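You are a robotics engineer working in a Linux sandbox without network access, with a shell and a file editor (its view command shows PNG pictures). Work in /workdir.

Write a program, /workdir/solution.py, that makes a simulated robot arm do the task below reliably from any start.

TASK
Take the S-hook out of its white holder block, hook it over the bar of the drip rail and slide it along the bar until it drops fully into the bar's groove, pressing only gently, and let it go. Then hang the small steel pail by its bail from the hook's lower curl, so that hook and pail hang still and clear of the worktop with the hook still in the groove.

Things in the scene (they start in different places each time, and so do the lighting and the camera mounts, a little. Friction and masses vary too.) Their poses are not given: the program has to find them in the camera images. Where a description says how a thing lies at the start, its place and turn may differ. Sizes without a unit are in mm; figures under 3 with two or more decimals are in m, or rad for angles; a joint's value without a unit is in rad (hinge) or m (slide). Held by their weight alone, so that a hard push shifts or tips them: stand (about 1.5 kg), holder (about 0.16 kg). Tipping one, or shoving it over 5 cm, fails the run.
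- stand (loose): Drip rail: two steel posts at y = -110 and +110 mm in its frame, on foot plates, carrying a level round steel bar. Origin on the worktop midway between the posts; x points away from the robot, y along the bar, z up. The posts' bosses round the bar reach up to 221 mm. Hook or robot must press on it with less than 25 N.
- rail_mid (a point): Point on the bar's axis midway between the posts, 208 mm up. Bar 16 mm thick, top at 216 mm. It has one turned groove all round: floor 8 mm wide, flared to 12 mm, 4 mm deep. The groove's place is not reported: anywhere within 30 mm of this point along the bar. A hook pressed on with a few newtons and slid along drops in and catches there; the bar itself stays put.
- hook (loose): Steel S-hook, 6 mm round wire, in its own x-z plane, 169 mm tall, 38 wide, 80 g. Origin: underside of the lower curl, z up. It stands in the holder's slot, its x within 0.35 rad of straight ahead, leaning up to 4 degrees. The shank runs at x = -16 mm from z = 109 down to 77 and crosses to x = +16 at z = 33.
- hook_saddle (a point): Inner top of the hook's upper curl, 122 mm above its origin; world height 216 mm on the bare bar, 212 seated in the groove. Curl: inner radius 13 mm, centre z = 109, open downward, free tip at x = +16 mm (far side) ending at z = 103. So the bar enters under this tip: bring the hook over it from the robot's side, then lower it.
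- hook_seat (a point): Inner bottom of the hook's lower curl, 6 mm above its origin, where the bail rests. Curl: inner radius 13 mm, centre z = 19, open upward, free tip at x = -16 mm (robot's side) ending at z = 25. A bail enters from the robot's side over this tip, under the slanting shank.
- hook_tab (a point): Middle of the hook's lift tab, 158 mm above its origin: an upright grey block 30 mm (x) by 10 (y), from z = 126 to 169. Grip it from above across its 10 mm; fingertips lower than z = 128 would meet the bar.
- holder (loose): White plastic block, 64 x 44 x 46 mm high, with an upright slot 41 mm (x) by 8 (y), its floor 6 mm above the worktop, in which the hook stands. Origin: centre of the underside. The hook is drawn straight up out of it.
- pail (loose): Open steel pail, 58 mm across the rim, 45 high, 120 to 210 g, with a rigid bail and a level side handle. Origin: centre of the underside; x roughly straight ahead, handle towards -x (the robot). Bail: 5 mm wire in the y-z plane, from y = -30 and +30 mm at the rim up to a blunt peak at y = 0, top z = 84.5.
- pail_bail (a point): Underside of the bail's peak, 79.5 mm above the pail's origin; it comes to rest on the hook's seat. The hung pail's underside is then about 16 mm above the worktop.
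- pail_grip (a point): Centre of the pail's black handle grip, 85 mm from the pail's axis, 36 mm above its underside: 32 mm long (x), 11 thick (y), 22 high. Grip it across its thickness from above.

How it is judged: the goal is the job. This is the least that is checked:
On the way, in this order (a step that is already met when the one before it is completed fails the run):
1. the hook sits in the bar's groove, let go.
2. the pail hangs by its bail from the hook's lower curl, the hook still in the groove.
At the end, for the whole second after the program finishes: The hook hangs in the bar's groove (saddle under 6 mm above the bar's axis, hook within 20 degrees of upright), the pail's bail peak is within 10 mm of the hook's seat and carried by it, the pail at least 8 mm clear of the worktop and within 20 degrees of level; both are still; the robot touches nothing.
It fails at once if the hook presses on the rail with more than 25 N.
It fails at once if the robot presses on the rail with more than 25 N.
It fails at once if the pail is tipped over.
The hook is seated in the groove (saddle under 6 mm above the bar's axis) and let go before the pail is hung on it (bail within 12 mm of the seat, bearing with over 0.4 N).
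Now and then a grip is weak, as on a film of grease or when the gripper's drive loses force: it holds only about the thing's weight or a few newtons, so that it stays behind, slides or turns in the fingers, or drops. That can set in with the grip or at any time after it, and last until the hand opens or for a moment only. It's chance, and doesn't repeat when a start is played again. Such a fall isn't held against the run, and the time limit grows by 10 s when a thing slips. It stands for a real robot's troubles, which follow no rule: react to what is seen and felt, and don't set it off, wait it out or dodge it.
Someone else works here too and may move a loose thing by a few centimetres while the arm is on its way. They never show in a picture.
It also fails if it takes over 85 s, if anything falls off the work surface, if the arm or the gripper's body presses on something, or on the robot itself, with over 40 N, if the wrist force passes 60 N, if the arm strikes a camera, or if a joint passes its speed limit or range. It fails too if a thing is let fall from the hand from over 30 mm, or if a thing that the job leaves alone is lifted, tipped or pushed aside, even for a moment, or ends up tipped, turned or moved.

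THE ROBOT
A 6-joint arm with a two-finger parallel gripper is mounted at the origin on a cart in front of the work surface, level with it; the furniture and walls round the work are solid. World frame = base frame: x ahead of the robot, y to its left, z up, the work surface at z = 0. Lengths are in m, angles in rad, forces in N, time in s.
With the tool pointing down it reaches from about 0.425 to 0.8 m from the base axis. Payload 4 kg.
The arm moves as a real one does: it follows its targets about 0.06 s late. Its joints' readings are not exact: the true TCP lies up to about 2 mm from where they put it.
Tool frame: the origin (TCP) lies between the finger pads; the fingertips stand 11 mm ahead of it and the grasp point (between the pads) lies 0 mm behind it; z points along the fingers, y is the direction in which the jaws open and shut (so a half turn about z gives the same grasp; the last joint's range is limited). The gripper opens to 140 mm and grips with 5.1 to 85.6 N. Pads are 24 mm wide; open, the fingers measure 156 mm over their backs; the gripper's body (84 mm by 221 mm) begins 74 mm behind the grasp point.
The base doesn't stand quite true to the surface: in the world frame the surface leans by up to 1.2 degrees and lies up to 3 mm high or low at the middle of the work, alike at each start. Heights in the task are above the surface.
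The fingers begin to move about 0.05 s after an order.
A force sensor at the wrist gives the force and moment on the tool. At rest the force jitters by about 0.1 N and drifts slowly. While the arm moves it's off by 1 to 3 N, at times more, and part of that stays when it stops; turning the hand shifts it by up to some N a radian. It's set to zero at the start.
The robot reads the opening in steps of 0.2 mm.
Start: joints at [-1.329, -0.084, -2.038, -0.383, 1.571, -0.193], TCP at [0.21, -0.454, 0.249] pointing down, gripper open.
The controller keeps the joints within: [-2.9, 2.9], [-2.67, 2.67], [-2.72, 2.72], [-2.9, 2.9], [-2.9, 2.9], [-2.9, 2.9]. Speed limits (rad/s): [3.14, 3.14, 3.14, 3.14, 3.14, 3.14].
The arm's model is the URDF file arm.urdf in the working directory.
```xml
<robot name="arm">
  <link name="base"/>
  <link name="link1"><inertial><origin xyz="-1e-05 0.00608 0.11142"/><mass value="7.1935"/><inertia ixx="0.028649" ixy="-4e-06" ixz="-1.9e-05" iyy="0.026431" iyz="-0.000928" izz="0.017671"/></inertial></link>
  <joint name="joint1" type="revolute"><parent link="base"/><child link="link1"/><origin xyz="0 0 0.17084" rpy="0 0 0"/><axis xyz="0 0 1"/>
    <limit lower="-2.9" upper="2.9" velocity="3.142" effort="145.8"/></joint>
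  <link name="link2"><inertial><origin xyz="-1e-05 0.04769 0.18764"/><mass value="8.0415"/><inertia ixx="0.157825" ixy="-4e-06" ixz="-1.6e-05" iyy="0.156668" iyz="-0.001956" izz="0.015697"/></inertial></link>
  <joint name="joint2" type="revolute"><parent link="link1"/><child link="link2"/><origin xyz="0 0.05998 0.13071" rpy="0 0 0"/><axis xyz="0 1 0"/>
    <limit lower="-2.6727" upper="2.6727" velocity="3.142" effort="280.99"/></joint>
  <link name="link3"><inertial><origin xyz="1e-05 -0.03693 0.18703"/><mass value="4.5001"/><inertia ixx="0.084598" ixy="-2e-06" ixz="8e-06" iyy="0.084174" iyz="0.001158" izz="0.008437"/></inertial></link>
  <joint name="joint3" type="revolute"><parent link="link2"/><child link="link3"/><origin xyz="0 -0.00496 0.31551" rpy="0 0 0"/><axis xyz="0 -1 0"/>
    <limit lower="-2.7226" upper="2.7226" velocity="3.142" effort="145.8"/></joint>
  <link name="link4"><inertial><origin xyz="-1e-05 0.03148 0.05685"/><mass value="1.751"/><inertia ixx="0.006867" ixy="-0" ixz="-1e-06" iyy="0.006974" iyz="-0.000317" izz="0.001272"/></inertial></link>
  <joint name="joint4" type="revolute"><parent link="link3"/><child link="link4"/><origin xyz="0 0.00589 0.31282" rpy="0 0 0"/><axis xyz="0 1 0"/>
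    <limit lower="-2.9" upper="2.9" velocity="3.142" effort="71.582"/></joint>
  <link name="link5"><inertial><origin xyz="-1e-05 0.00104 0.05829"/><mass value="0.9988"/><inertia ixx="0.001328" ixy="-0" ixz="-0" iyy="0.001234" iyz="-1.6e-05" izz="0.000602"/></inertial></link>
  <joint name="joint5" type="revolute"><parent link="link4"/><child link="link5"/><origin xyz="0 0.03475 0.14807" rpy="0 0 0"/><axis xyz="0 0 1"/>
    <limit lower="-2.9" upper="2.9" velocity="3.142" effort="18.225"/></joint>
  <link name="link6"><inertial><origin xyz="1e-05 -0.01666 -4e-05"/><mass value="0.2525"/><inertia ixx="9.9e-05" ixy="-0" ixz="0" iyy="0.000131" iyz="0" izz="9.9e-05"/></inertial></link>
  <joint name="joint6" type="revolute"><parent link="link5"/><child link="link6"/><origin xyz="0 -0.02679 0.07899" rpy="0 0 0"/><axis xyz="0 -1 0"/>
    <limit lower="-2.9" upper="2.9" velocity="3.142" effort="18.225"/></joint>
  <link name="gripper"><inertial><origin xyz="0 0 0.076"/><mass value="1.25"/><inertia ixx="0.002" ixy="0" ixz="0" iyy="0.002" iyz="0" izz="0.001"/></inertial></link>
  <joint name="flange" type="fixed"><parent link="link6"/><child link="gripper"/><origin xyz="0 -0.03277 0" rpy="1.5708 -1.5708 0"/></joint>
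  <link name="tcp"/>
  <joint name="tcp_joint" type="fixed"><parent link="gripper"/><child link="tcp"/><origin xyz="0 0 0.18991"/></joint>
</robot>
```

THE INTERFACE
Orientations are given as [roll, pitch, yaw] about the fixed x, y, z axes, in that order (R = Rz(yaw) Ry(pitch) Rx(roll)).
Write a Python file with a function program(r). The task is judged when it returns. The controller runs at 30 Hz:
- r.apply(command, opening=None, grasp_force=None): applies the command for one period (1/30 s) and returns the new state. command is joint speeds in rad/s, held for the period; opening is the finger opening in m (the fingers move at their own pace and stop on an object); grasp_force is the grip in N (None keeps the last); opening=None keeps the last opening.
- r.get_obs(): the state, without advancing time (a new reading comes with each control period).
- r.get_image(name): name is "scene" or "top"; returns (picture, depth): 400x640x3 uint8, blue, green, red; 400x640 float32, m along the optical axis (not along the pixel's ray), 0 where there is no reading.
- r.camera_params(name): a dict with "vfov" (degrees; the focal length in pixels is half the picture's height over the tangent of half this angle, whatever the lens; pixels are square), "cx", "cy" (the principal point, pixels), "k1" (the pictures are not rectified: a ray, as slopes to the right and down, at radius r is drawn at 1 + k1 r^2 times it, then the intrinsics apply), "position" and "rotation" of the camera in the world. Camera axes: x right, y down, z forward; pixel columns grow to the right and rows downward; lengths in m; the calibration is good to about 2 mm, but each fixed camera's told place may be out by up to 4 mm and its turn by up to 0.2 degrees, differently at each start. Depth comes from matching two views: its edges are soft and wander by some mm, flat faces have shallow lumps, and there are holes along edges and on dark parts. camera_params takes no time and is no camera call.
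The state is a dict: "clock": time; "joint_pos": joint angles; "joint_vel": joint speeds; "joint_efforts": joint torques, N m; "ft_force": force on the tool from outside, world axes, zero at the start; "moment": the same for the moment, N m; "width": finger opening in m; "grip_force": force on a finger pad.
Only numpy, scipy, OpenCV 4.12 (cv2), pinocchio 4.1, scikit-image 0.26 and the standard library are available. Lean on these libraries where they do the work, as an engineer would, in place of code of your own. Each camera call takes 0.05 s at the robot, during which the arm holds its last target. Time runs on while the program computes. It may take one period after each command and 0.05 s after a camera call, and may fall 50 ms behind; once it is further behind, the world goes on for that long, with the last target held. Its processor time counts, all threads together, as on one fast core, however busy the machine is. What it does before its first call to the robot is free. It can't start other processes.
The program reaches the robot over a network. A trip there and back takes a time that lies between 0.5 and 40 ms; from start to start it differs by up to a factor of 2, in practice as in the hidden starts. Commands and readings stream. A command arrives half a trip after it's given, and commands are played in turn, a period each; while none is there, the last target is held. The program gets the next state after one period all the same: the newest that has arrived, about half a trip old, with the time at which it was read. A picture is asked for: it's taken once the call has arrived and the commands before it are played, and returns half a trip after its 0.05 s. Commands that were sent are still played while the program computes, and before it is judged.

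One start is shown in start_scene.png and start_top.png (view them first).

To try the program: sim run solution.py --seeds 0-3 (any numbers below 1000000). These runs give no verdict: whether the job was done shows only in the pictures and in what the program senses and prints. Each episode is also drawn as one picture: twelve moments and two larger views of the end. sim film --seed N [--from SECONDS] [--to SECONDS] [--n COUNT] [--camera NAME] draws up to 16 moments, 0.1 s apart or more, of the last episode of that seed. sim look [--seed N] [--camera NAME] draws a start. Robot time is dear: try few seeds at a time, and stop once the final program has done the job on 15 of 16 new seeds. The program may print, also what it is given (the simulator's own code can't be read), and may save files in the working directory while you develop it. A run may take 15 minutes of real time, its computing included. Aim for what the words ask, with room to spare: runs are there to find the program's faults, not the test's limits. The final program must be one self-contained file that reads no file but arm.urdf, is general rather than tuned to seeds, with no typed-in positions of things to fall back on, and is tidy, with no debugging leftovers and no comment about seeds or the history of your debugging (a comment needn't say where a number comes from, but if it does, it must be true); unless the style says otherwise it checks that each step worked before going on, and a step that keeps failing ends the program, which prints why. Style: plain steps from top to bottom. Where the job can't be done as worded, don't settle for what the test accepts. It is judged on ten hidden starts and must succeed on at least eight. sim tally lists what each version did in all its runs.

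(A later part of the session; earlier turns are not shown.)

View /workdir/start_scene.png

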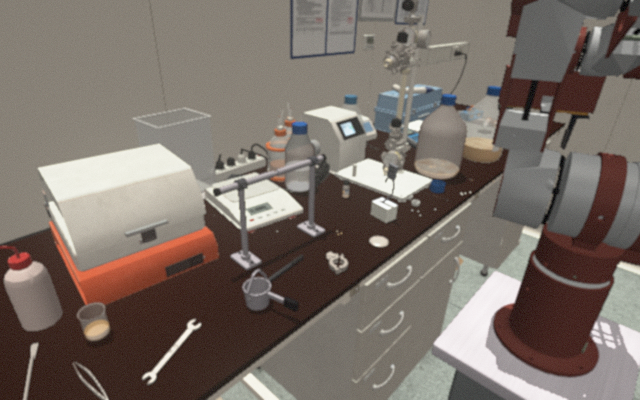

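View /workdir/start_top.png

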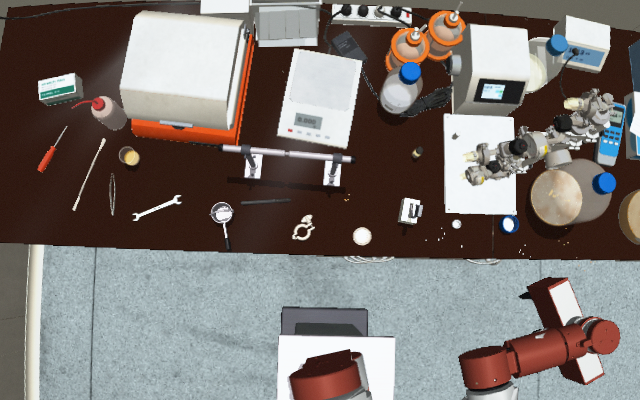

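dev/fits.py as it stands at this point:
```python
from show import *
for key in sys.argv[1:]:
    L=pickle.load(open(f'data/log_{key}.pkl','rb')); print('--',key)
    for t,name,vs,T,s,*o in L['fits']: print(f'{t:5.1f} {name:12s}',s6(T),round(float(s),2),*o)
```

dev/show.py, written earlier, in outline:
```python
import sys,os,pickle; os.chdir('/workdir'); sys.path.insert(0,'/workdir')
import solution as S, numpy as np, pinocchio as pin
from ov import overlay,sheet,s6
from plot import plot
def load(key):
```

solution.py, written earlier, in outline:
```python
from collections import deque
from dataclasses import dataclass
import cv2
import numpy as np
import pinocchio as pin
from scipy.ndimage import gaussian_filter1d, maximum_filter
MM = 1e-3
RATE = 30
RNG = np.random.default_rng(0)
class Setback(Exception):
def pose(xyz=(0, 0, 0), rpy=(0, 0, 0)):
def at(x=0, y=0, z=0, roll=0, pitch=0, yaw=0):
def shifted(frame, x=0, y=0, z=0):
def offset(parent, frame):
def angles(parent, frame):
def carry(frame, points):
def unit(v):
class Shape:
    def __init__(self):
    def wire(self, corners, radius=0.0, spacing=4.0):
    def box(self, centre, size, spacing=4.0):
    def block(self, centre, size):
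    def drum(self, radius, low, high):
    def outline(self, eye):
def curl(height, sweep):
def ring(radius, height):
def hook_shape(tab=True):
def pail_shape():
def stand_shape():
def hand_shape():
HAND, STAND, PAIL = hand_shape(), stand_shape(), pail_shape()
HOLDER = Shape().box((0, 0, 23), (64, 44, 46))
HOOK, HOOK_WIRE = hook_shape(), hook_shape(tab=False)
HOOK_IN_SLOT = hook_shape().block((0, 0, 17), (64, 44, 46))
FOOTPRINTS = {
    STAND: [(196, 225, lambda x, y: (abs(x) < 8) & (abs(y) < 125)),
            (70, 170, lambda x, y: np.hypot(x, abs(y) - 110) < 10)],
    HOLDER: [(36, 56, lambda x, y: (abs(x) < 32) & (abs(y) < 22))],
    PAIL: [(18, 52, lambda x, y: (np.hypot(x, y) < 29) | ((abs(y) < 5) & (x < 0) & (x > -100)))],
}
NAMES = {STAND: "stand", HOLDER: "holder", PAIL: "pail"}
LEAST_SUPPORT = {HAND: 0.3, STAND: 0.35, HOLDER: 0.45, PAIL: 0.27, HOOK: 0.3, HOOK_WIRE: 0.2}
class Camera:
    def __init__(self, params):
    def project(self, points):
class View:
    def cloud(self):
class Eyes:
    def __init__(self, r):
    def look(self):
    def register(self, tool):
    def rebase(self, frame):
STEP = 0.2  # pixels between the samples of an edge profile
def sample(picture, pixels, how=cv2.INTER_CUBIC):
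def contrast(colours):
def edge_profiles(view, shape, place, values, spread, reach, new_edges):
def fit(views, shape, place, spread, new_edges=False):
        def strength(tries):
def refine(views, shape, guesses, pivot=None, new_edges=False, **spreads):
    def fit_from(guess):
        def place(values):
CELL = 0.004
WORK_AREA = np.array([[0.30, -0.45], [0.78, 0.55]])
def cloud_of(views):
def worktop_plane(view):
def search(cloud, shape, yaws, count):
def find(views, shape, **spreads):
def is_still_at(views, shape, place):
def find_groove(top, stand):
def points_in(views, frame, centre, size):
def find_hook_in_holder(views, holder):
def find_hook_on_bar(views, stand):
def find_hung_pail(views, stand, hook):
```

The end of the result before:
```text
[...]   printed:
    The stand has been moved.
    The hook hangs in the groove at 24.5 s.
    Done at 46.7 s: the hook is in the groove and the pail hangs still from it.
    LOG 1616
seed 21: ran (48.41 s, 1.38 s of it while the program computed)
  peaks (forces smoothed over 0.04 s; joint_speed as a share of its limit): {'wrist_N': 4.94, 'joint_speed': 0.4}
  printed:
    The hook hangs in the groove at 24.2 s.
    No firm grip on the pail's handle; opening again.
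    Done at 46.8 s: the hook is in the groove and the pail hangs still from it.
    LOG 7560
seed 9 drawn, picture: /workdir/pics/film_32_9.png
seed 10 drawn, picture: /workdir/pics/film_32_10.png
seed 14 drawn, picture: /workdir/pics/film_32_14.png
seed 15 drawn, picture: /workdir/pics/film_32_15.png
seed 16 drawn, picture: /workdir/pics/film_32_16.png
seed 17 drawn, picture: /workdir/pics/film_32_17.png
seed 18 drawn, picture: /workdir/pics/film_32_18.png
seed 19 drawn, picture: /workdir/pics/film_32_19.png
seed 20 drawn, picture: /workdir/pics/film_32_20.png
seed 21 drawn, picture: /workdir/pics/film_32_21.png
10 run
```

```bash
cd /workdir/dev; python3 fits.py 1285 | tail -18;  python3 fits.py 2000 | sed -n 14,50p; python3 show.py 2000 28 47 PAIL; cp ../pics/a.png ../pics/b.png; cp ../pics/p.png ../pics/p2.png;  python3 show.py 1285 34 52; cd ..; sim film --seed 18 --from 33.5 --to 47 --n 12
```

View /workdir/pics/b.png

View /workdir/pics/p2.png

View /workdir/pics/a.png

```text
  8.3 HOLDER       [548.1 288.4   0.    0.    0.   -9.2] 0.88 []
 12.3 HOOK_WIRE    [522.1 109.5 120.3   0.   -0.3  -5.8] 0.62 [0.62]
 12.3 STAND        [573.8  89.6   0.    0.    0.   -5.8] 0.64 []
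 24.8 STAND        [573.9  89.6   0.    0.    0.   -5.7] 0.87 []
 24.8 HOOK         [584.4 115.1  88.7  -0.3  -3.8  -8.8] 0.65 [0.64, 0.64]
 24.8 PAIL         [ 535.5 -189.4    0.     0.    -0.     6.3] 0.59 [0.22, 0.14, 0.13]
 27.7 PAIL         [ 535.4 -189.2    0.     0.    -0.     6.4] 0.5 []
 29.0 PAIL         [ 535.5 -189.     0.     0.    -0.     6.5] 0.49 []
 31.2 PAIL         [ 534.9 -187.5   31.8    0.     0.     6.3] 0.62 []
 31.2 PAIL         [ 533.4 -188.    31.4    0.     1.4    6.3] 0.62 [0.6, 0.27]
 36.5 PAIL         [521.  123.7  34.2  -0.    0.   -5.8] 0.33 []
 36.5 PAIL         [518.9 122.8  30.3  -0.    6.2  -5.8] 0.33 [0.32, 0.15]
 36.5 STAND        [586.7  90.2   0.    0.    0.   -5.8] 0.05 []
 36.5 STAND        [604.3 106.    0.    0.    0.   -5.9] 0.94 [0.1]
 38.4 PAIL         [551.5 138.7  34.5  -0.    0.   -5.9] 0.39 []
 38.4 PAIL         [549.4 138.5  33.3  -0.    2.3  -5.9] 0.4 [0.18, 0.16]
 38.4 STAND        [604.3 106.1   0.    0.    0.   -5.7] 0.98 []
 49.8 STAND        [604.3 106.1   0.    0.    0.   -5.8] 0.89 []
 24.2 PAIL         [ 543.3 -176.8    0.     0.     0.   -18.2] 0.6 [0.21, 0.16, 0.14]
 27.0 PAIL         [ 543.7 -176.2    0.     0.     0.   -17.8] 0.46 []
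 28.3 PAIL         [ 544.  -175.4    0.     0.     0.   -18.5] 0.47 []
 30.6 PAIL         [ 543.4 -177.4   32.1   -0.     0.   -18.2] 0.46 []
 30.6 PAIL         [ 542.8 -177.4   30.8   -0.     0.8  -18.2] 0.46 [0.4, 0.12]
 32.0 PAIL         [ 543.4 -171.6   31.9   -0.    -0.   -17.9] 0.13 []
 32.0 PAIL         [ 532.4 -168.7    8.2   -0.    14.3  -17.9] 0.45 [0.44, 0.4]
 37.7 STAND        [607.6 105.2   0.    0.    0.   -2. ] 0.84 []
 37.7 HOOK         [604.3  88.2  90.1  -0.2   1.3  -3.7] 0.61 [0.61, 0.61]
 37.7 PAIL         [605.2  88.4  13.9  -0.9  -0.2   3.7] 0.01 []
 37.7 PAIL         [ 543.8 -172.7    0.     0.     0.   -18.1] 0.61 [0.2, 0.15, 0.13]
 40.3 PAIL         [ 543.9 -172.5    0.     0.     0.   -17.9] 0.5 []
 41.7 PAIL         [ 544.4 -172.3    0.     0.     0.   -17.6] 0.49 []
 43.9 PAIL         [ 544.4 -172.6   31.7    0.     0.   -18.1] 0.36 []
 43.9 PAIL         [ 540.9 -172.5   26.3    0.     4.6  -18.1] 0.46 [0.44, 0.23]
 49.6 STAND        [607.7 105.4   0.    0.    0.   -1.9] 0.83 []
 49.6 HOOK         [604.9  87.9  89.6  -0.3   1.   -3.9] 0.62 [0.61, 0.61]
 49.6 PAIL         [610.7  89.   13.7  -0.1  -4.    4.2] 0.02 []
 49.6 PAIL         [ 542.8 -172.9    0.     0.     0.   -18.8] 0.61 [0.2, 0.12, 0.09]
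 52.4 PAIL         [ 543.6 -173.4    0.     0.     0.   -18.6] 0.48 []
 53.7 PAIL         [ 544.  -173.     0.     0.     0.   -18.6] 0.49 []
 56.0 PAIL         [ 543.  -173.7   32.    -0.     0.   -18.8] 0.46 []
 56.0 PAIL         [ 541.  -172.6   32.1   -0.     2.   -18.8] 0.44 [0.43, 0.16]
 59.5 PAIL         [551.4  90.9  35.5  -0.    0.   -1.8] 0.39 []
 59.5 PAIL         [550.   91.   34.4  -0.    1.6  -1.8] 0.39 [0.34, 0.24]
 59.5 STAND        [607.7 105.4   0.    0.    0.   -1.9] 0.89 []
 68.7 STAND        [607.5 105.5   0.    0.    0.   -2. ] 0.81 []
 68.7 HOOK         [603.3  87.3  89.7  -0.6   1.7  -2.8] 0.53 [0.52, 0.52]
 68.7 PAIL         [608.5  87.6  17.6  -0.2  -2.    0.2] 0.54 []
picture: /workdir/pics/part_0_18.png
```

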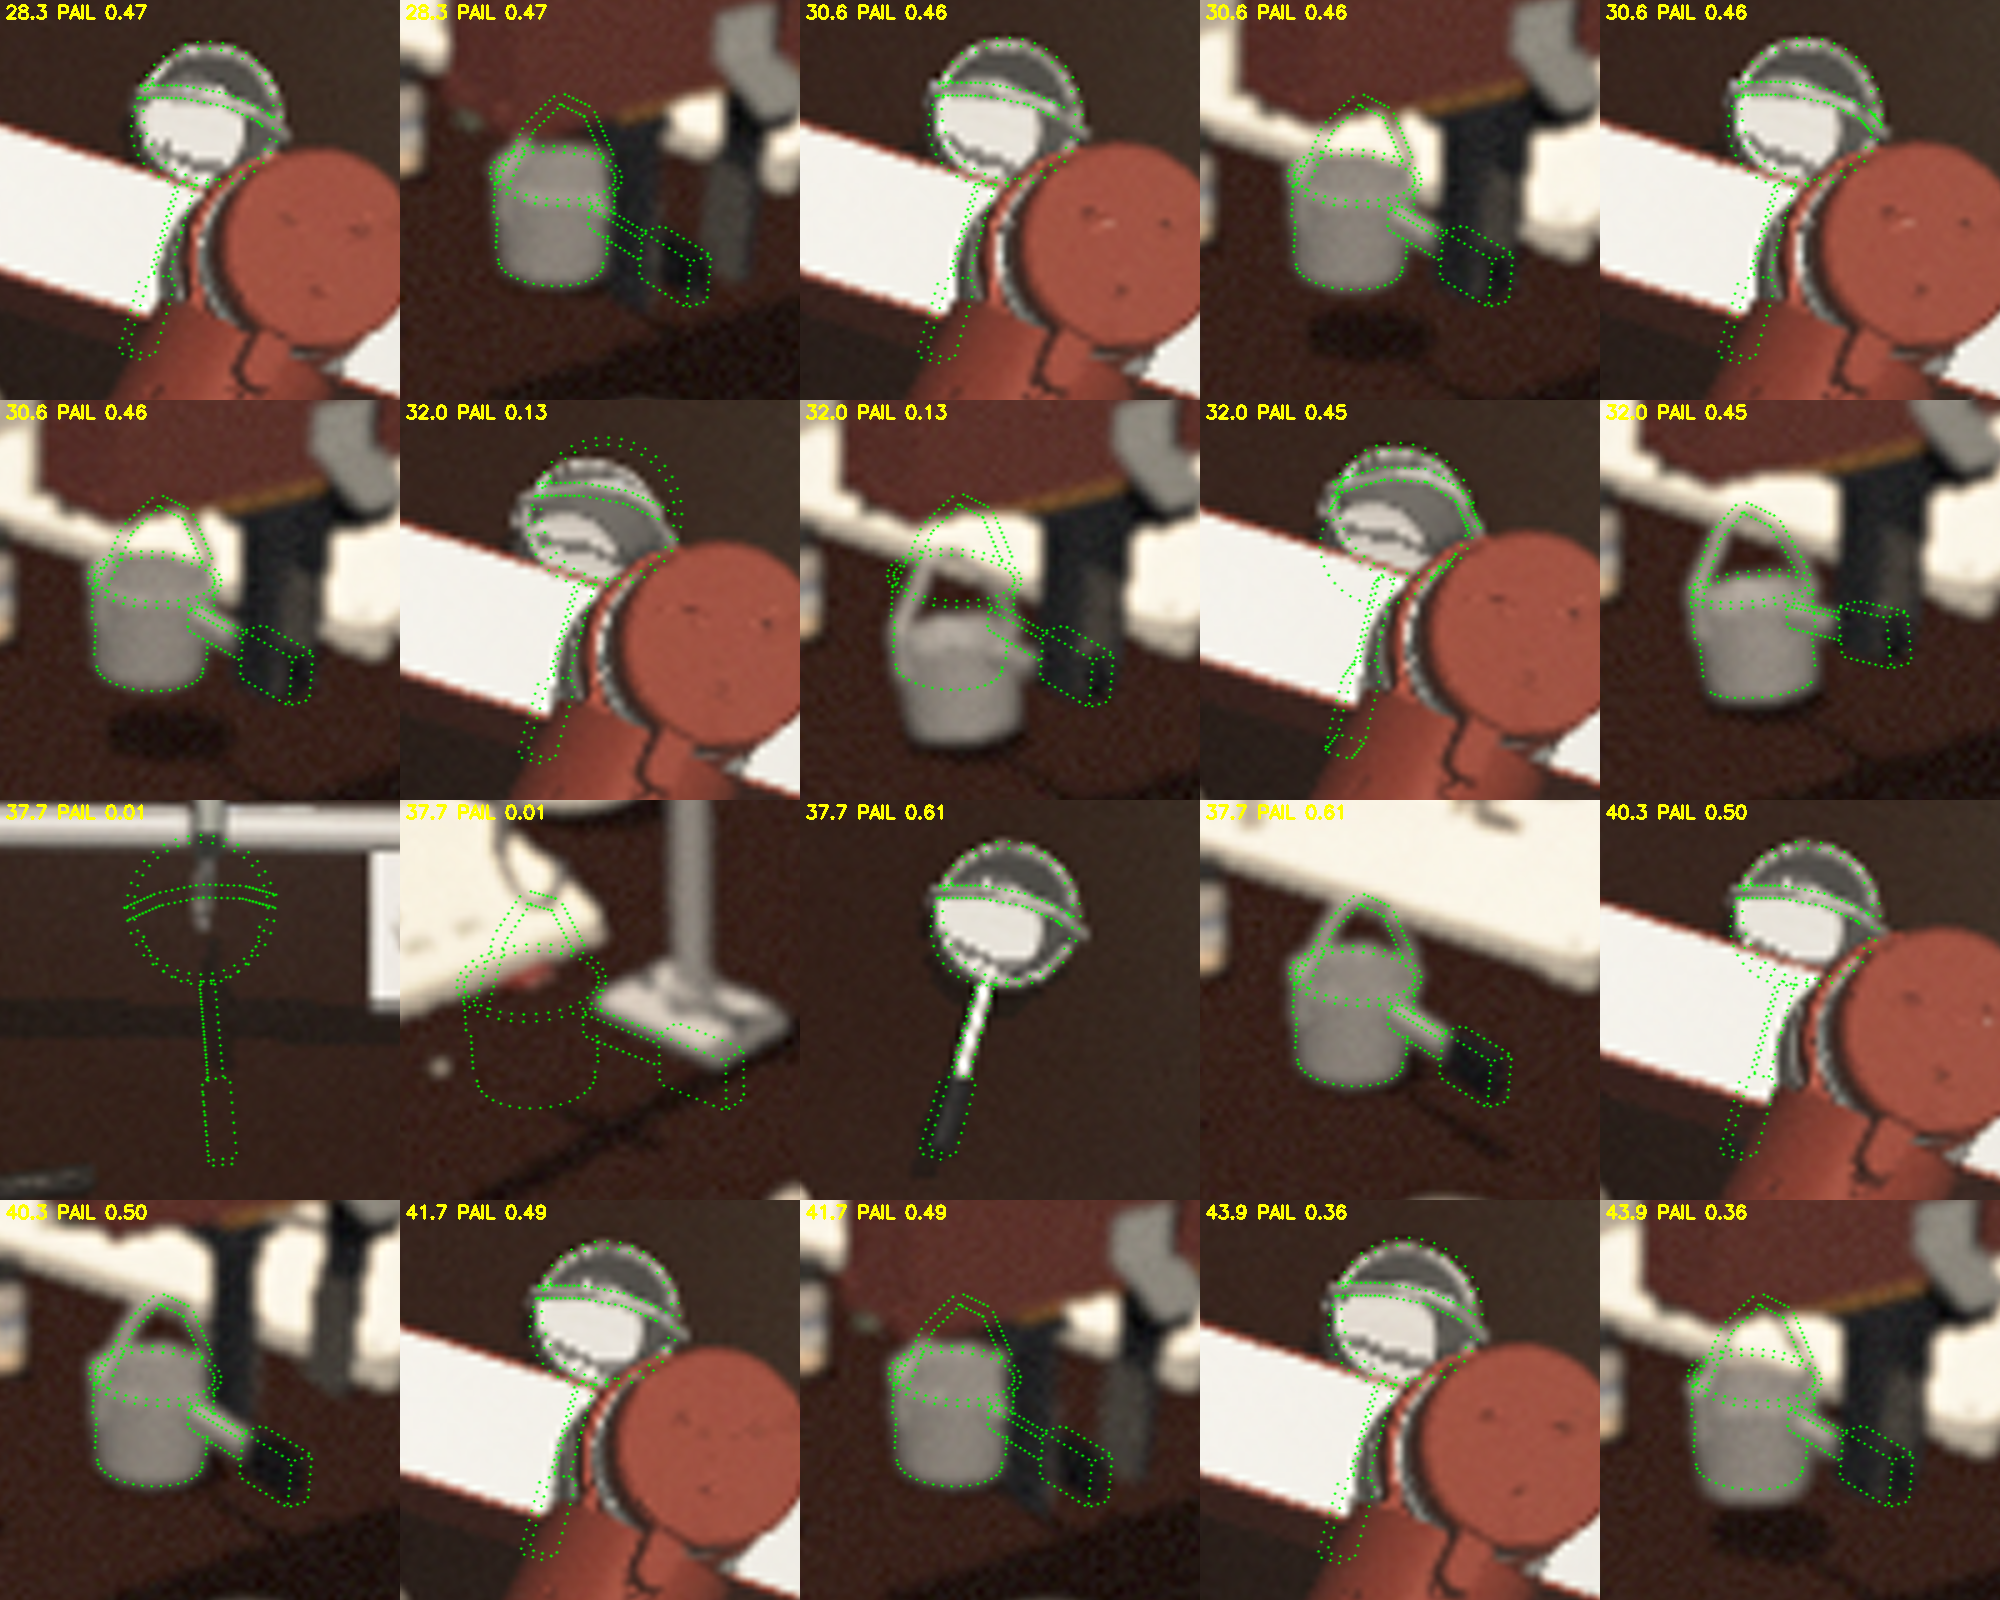

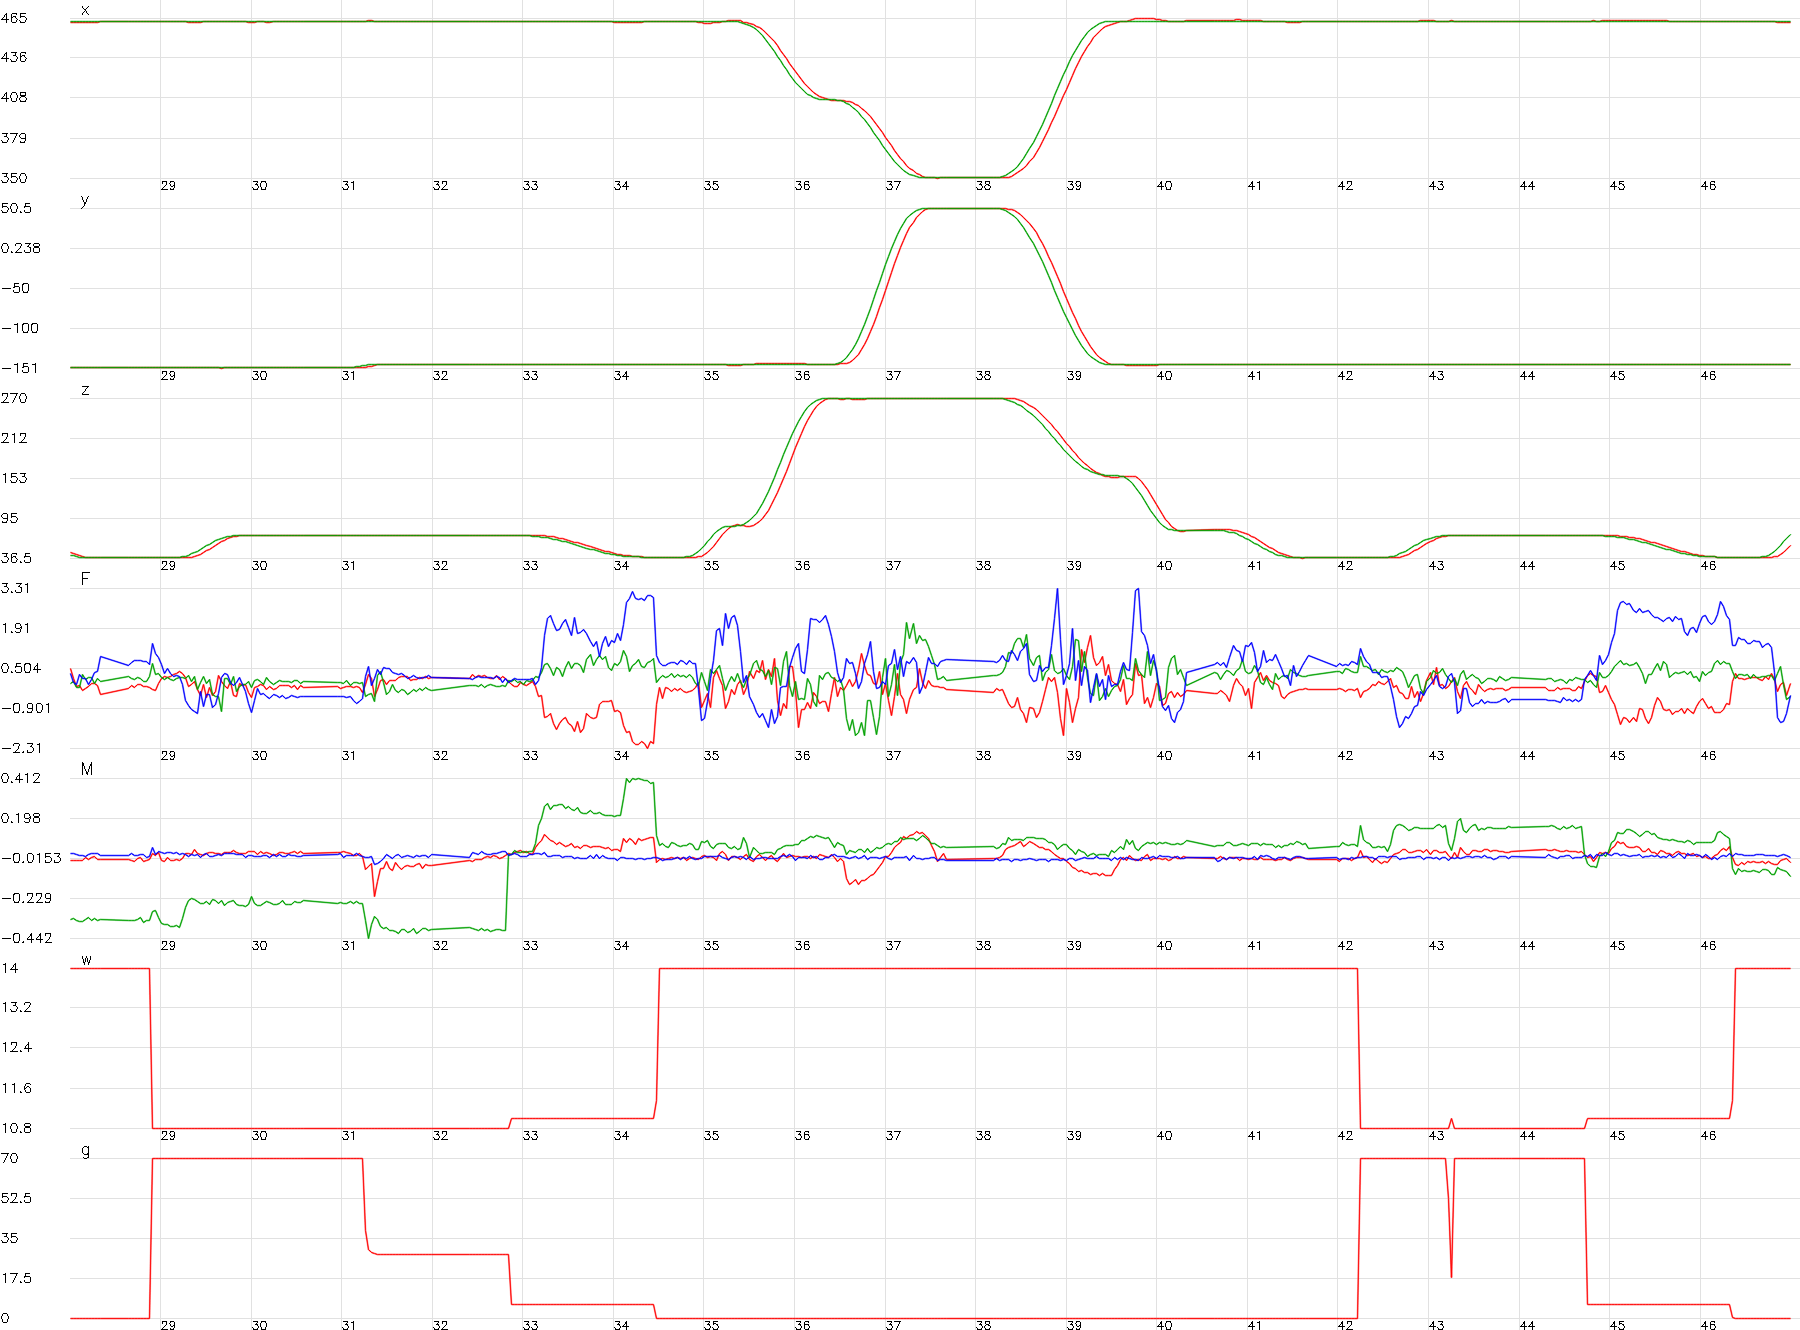

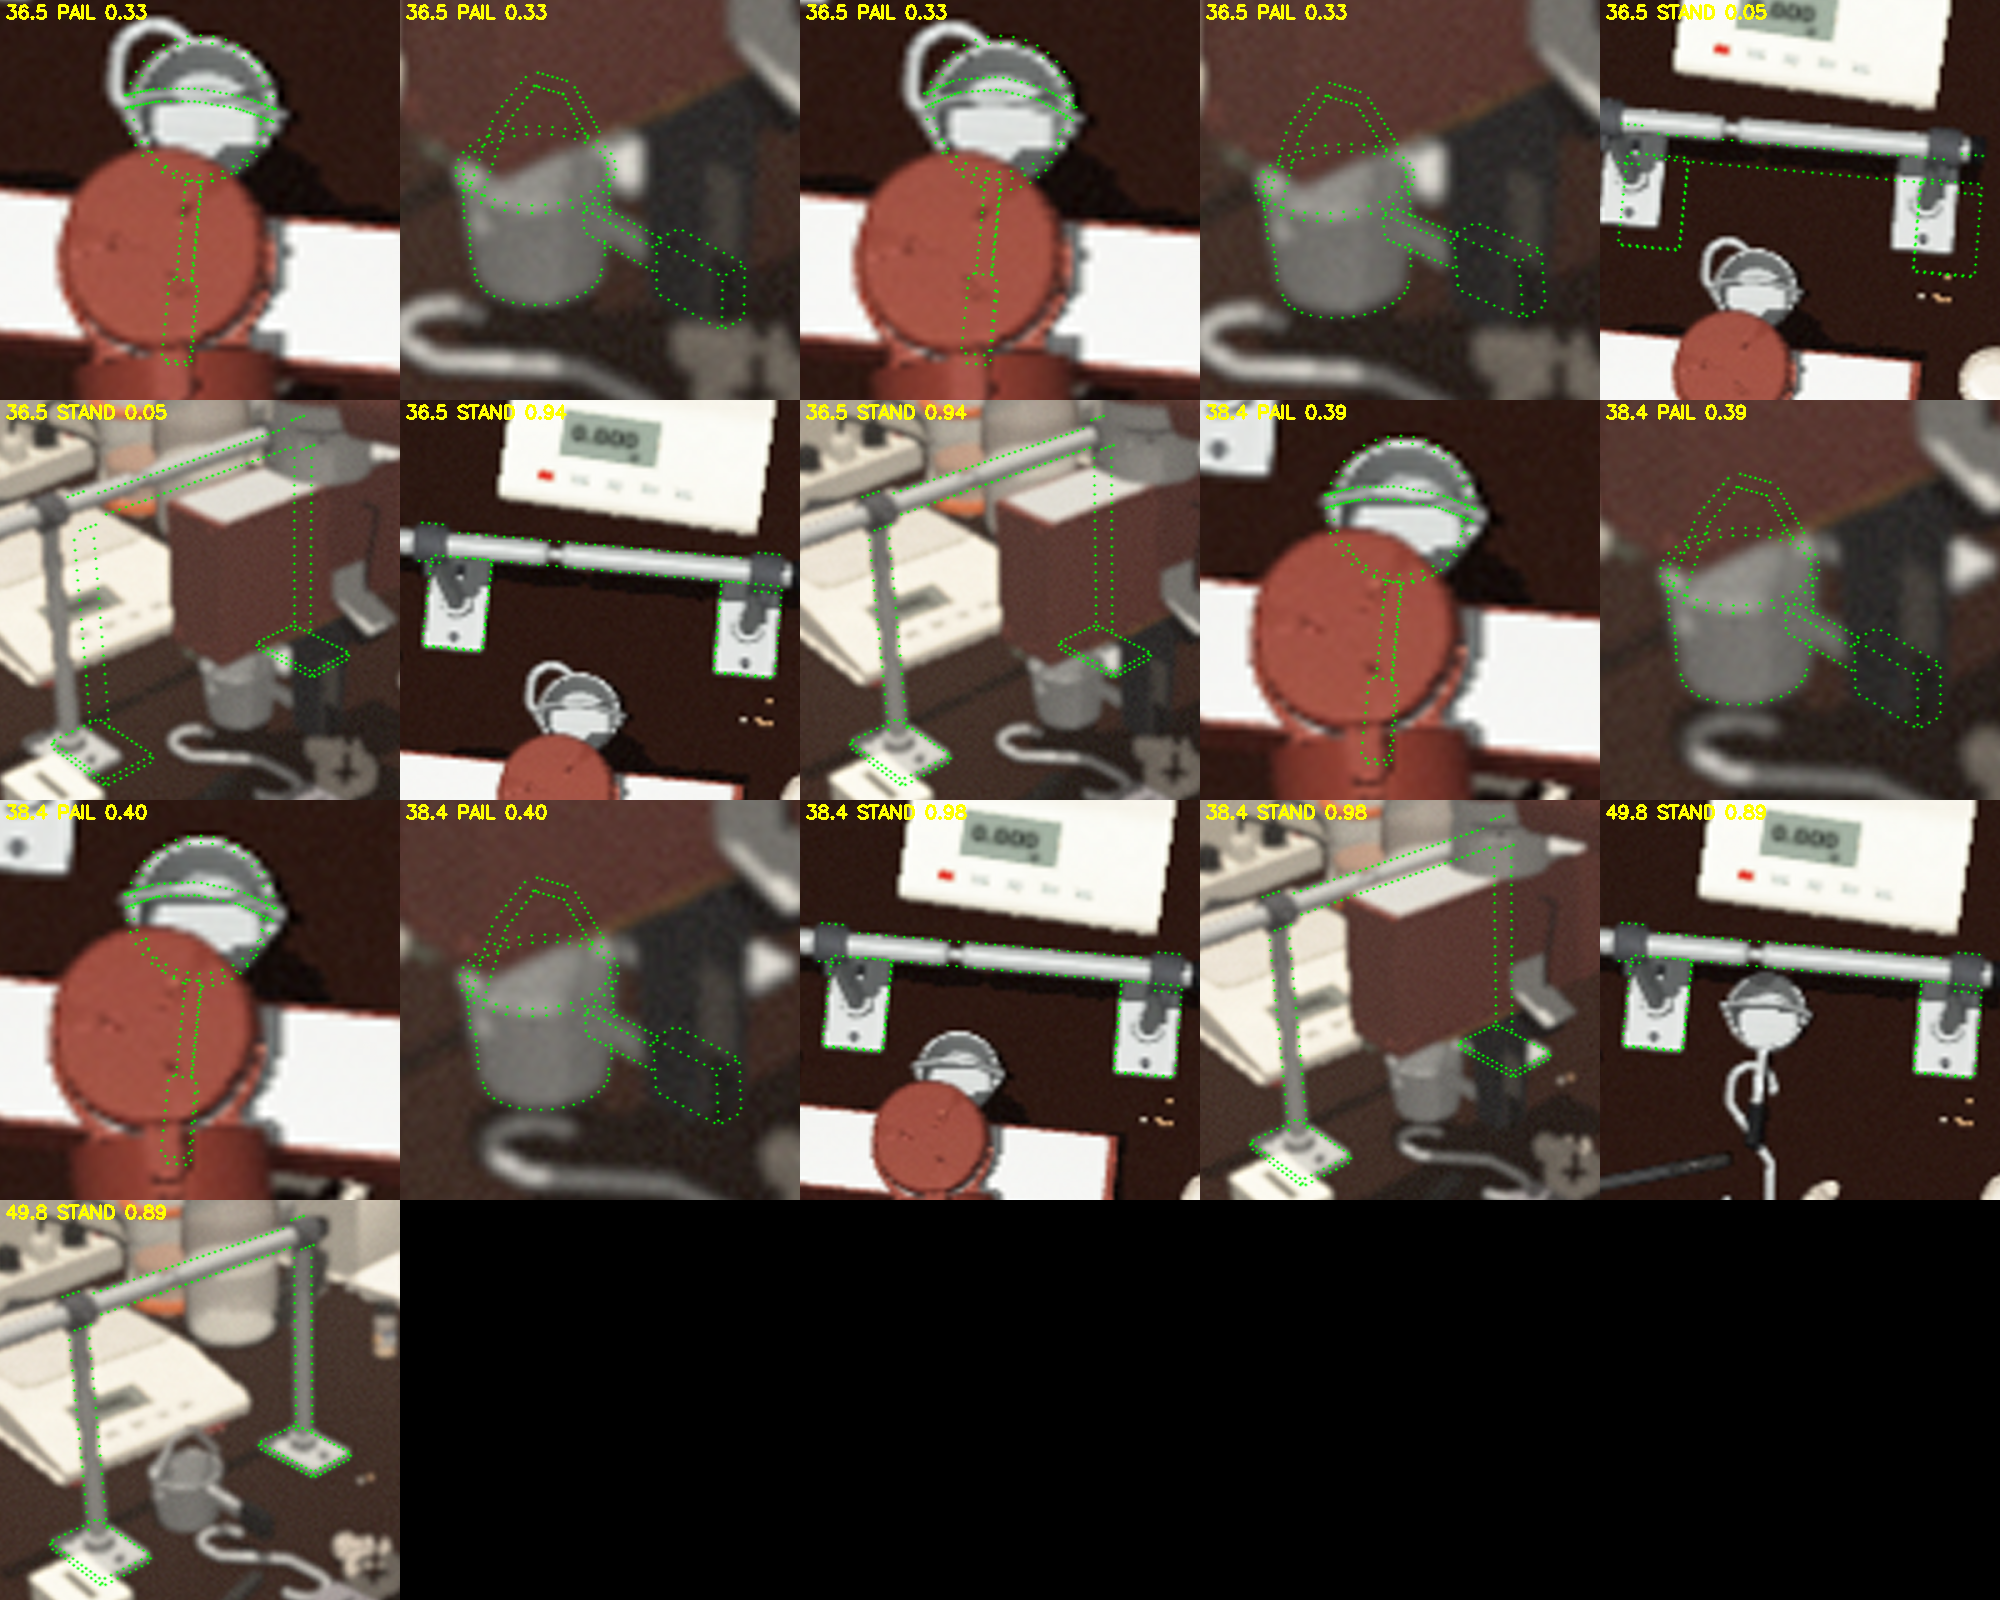

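```bash
cd /workdir; sim film --seed 18 --from 34.1 --to 35.3 --n 12
```

```text
picture: /workdir/pics/part_1_18.png
```

View /workdir/pics/part_1_18.png

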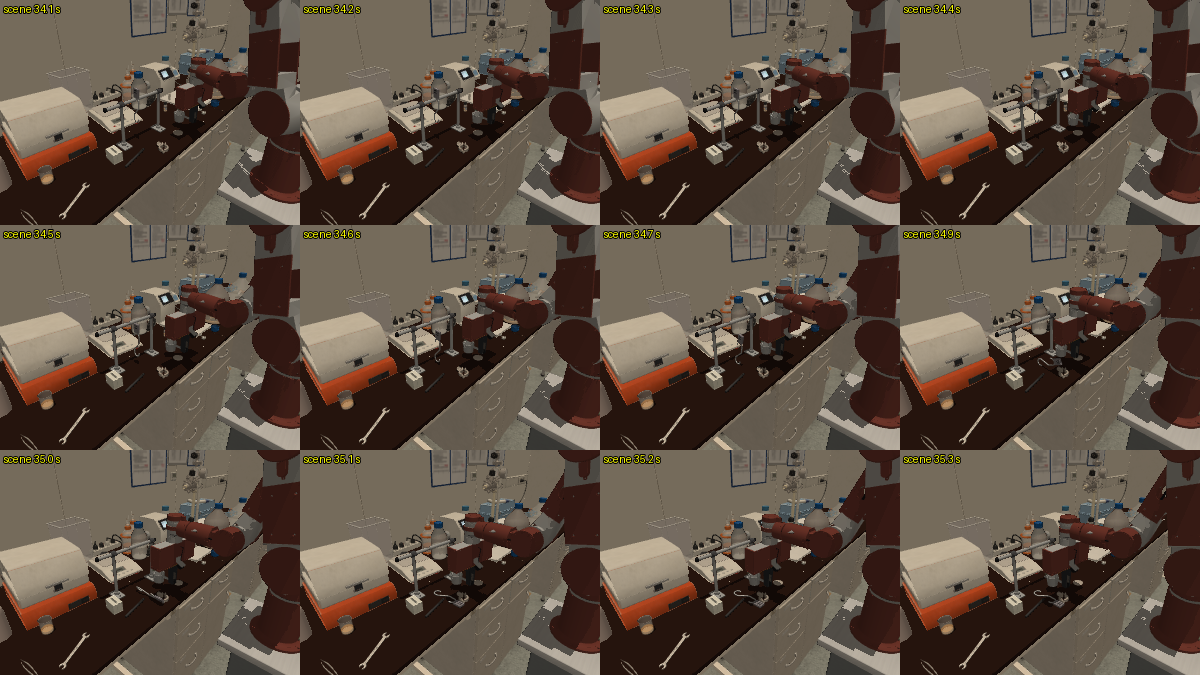

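```bash
cd /workdir/dev; sim tally | tail -4; cat > t5.py <<'E'
from show import *
import cv2
from solution import at,DOWN,PARK
L=load('1285'); n=len(L['shots'])
a=view(L,n-2).picture[130:270,220:420]; b=view(L,n-1).picture[180:320,230:430]
cv2.imwrite('pics/a.png',cv2.resize(np.hstack([a,b]).astype(np.uint8),None,fx=4.5,fy=4.5,interpolation=cv2.INTER_CUBIC))
class R:
    def __init__(s): s.q=np.array([-1.329,-0.084,-2.038,-0.383,1.571,-0.193]); s.v=0; s.Q=[]
    def get_obs(s): return dict(joint_pos=s.q,ft_force=np.zeros(3),moment=np.zeros(3),width=.044)
    def apply(s,v,**k): s.q=s.q+v/30; s.v=max(s.v,abs(v).max()); s.Q.append(s.q); return s.get_obs()
for sx,sy,syaw in ((560,0,-.13),(560,0,.13),(560,190,.13),(560,190,-.13),(650,0,.13),(650,190,-.13),(600,80,0)):
  for side in (1,-1):
    r=R(); arm=S.Arm(r); arm.move(PARK); st=at(sx,sy,0,yaw=syaw)
    def tool(x,z,roll): return st*at(x,0,z,roll=-side*roll,yaw=0)*at(yaw=side*np.pi/2)*DOWN
    try:
        arm.move(at(420,sy,290,yaw=side*np.pi/2)*DOWN); r.v=0; r.Q=[]
        arm.move(tool(-55,283,1.27)); arm.move(tool(0,283,1.27),tool(0,250,1.27)); q=r.q.copy(); arm.forward(q); j4=arm.data.oMi[4].translation.copy(); j6=arm.data.oMi[6].translation.copy()
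        arm.move(arm.target*at(z=-45)); arm.move(S.shifted(arm.target,x=-100,z=20)); arm.move(PARK)
        print(sx,sy,syaw,side,q,'j4',j4,'j6',j6,round(r.v,1),np.abs(r.Q).max(0),r.q[4].round(2))
    except S.Setback as e: print(sx,sy,syaw,side,e,r.q)
E
python3 t5.py
```

View /workdir/pics/a.png

```text
version 5, dev/wrapped.py: 4 runs, on seeds 2-4,6; peak wrist force 5 N, highest fall 0 mm, largest shift of a thing to be left alone 2 mm
version 6, dev/wrapped.py: 8 runs, on seeds 4,7-13; peak wrist force 6 N, highest fall 0 mm, largest shift of a thing to be left alone 2 mm
version 7, dev/wrapped.py: 10 runs, on seeds 9-10,14-21; peak wrist force 6 N, highest fall 53 mm, largest shift of a thing to be left alone 2 mm
The program as it stands hasn't run.
560 0 -0.13 1 [ 0.229  0.585 -1.213  0.621  0.464 -0.668] j4 [0.453 0.168 0.494] j6 [0.588 0.211 0.316] 2.0 [0.343 0.697 2.338 0.841 1.571 1.8  ] 1.57
560 0 -0.13 -1 [-0.586  0.45  -1.366  0.711  2.601  0.544] j4 [ 0.401 -0.193  0.51 ] j6 [ 0.532 -0.211  0.316] 1.5 [0.772 0.68  2.338 0.943 2.601 1.341] 1.57
560 0 0.13 1 [ 0.254  0.36  -1.858 -0.268  0.325 -1.172] j4 [0.334 0.15  0.408] j6 [0.532 0.211 0.316] 1.7 [0.393 0.68  2.338 0.404 1.571 1.8  ] 1.57
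560 0 0.13 -1 [-0.531  0.745 -0.847  1.081  2.425  0.364] j4 [ 0.485 -0.214  0.527] j6 [ 0.588 -0.211  0.316] 1.9 [0.681 0.884 2.338 1.259 2.425 1.341] 1.57
560 190 0.13 1 [ 0.537  0.775 -0.874  0.828  0.501 -0.602] j4 [0.427 0.325 0.503] j6 [0.532 0.401 0.316] 1.8 [0.684 0.949 2.338 1.088 1.571 1.355] 1.57
560 190 0.13 -1 [-0.24   0.45  -1.41   0.573  2.669  0.652] j4 [ 0.439 -0.045  0.496] j6 [ 0.588 -0.021  0.316] 1.8 [0.368 0.68  2.338 0.793 2.669 1.786] 1.57
560 190 -0.13 1 the pose is out of the arm's reach [ 0.538  0.942 -0.373  1.273  0.744 -0.431]
560 190 -0.13 -1 [-0.268  0.22  -2.016 -0.248  2.811  1.132] j4 [ 0.32  -0.025  0.416] j6 [ 0.532 -0.021  0.316] 1.7 [0.43  0.68  2.338 0.48  2.811 1.787] 1.57
650 0 0.13 1 [ 0.22   0.6   -1.564 -0.313  0.313 -1.276] j4 [0.414 0.155 0.387] j6 [0.622 0.211 0.316] 1.7 [0.333 0.68  2.338 0.436 1.571 1.8  ] 1.57
650 0 0.13 -1 the pose is out of the arm's reach [-0.503  1.043 -0.21   1.405  2.449  0.384]
650 190 -0.13 1 the pose is out of the arm's reach [ 0.47   0.764 -0.677  0.824  0.804 -0.714]
650 190 -0.13 -1 [-0.229  0.484 -1.73  -0.334  2.825  1.246] j4 [ 0.401 -0.031  0.393] j6 [ 0.622 -0.021  0.316] 1.7 [0.358 0.68  2.338 0.428 2.825 1.787] 1.57
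600 80 0 1 [ 0.346  0.727 -0.99   0.684  0.455 -0.687] j4 [0.468 0.234 0.492] j6 [0.6   0.293 0.316] 1.9 [0.47  0.868 2.338 0.936 1.571 1.608] 1.57
600 80 0 -1 [-0.413  0.562 -1.218  0.703  2.636  0.595] j4 [ 0.459 -0.134  0.504] j6 [ 0.6   -0.133  0.316] 1.8 [0.561 0.68  2.338 0.898 2.636 1.533] 1.57
```

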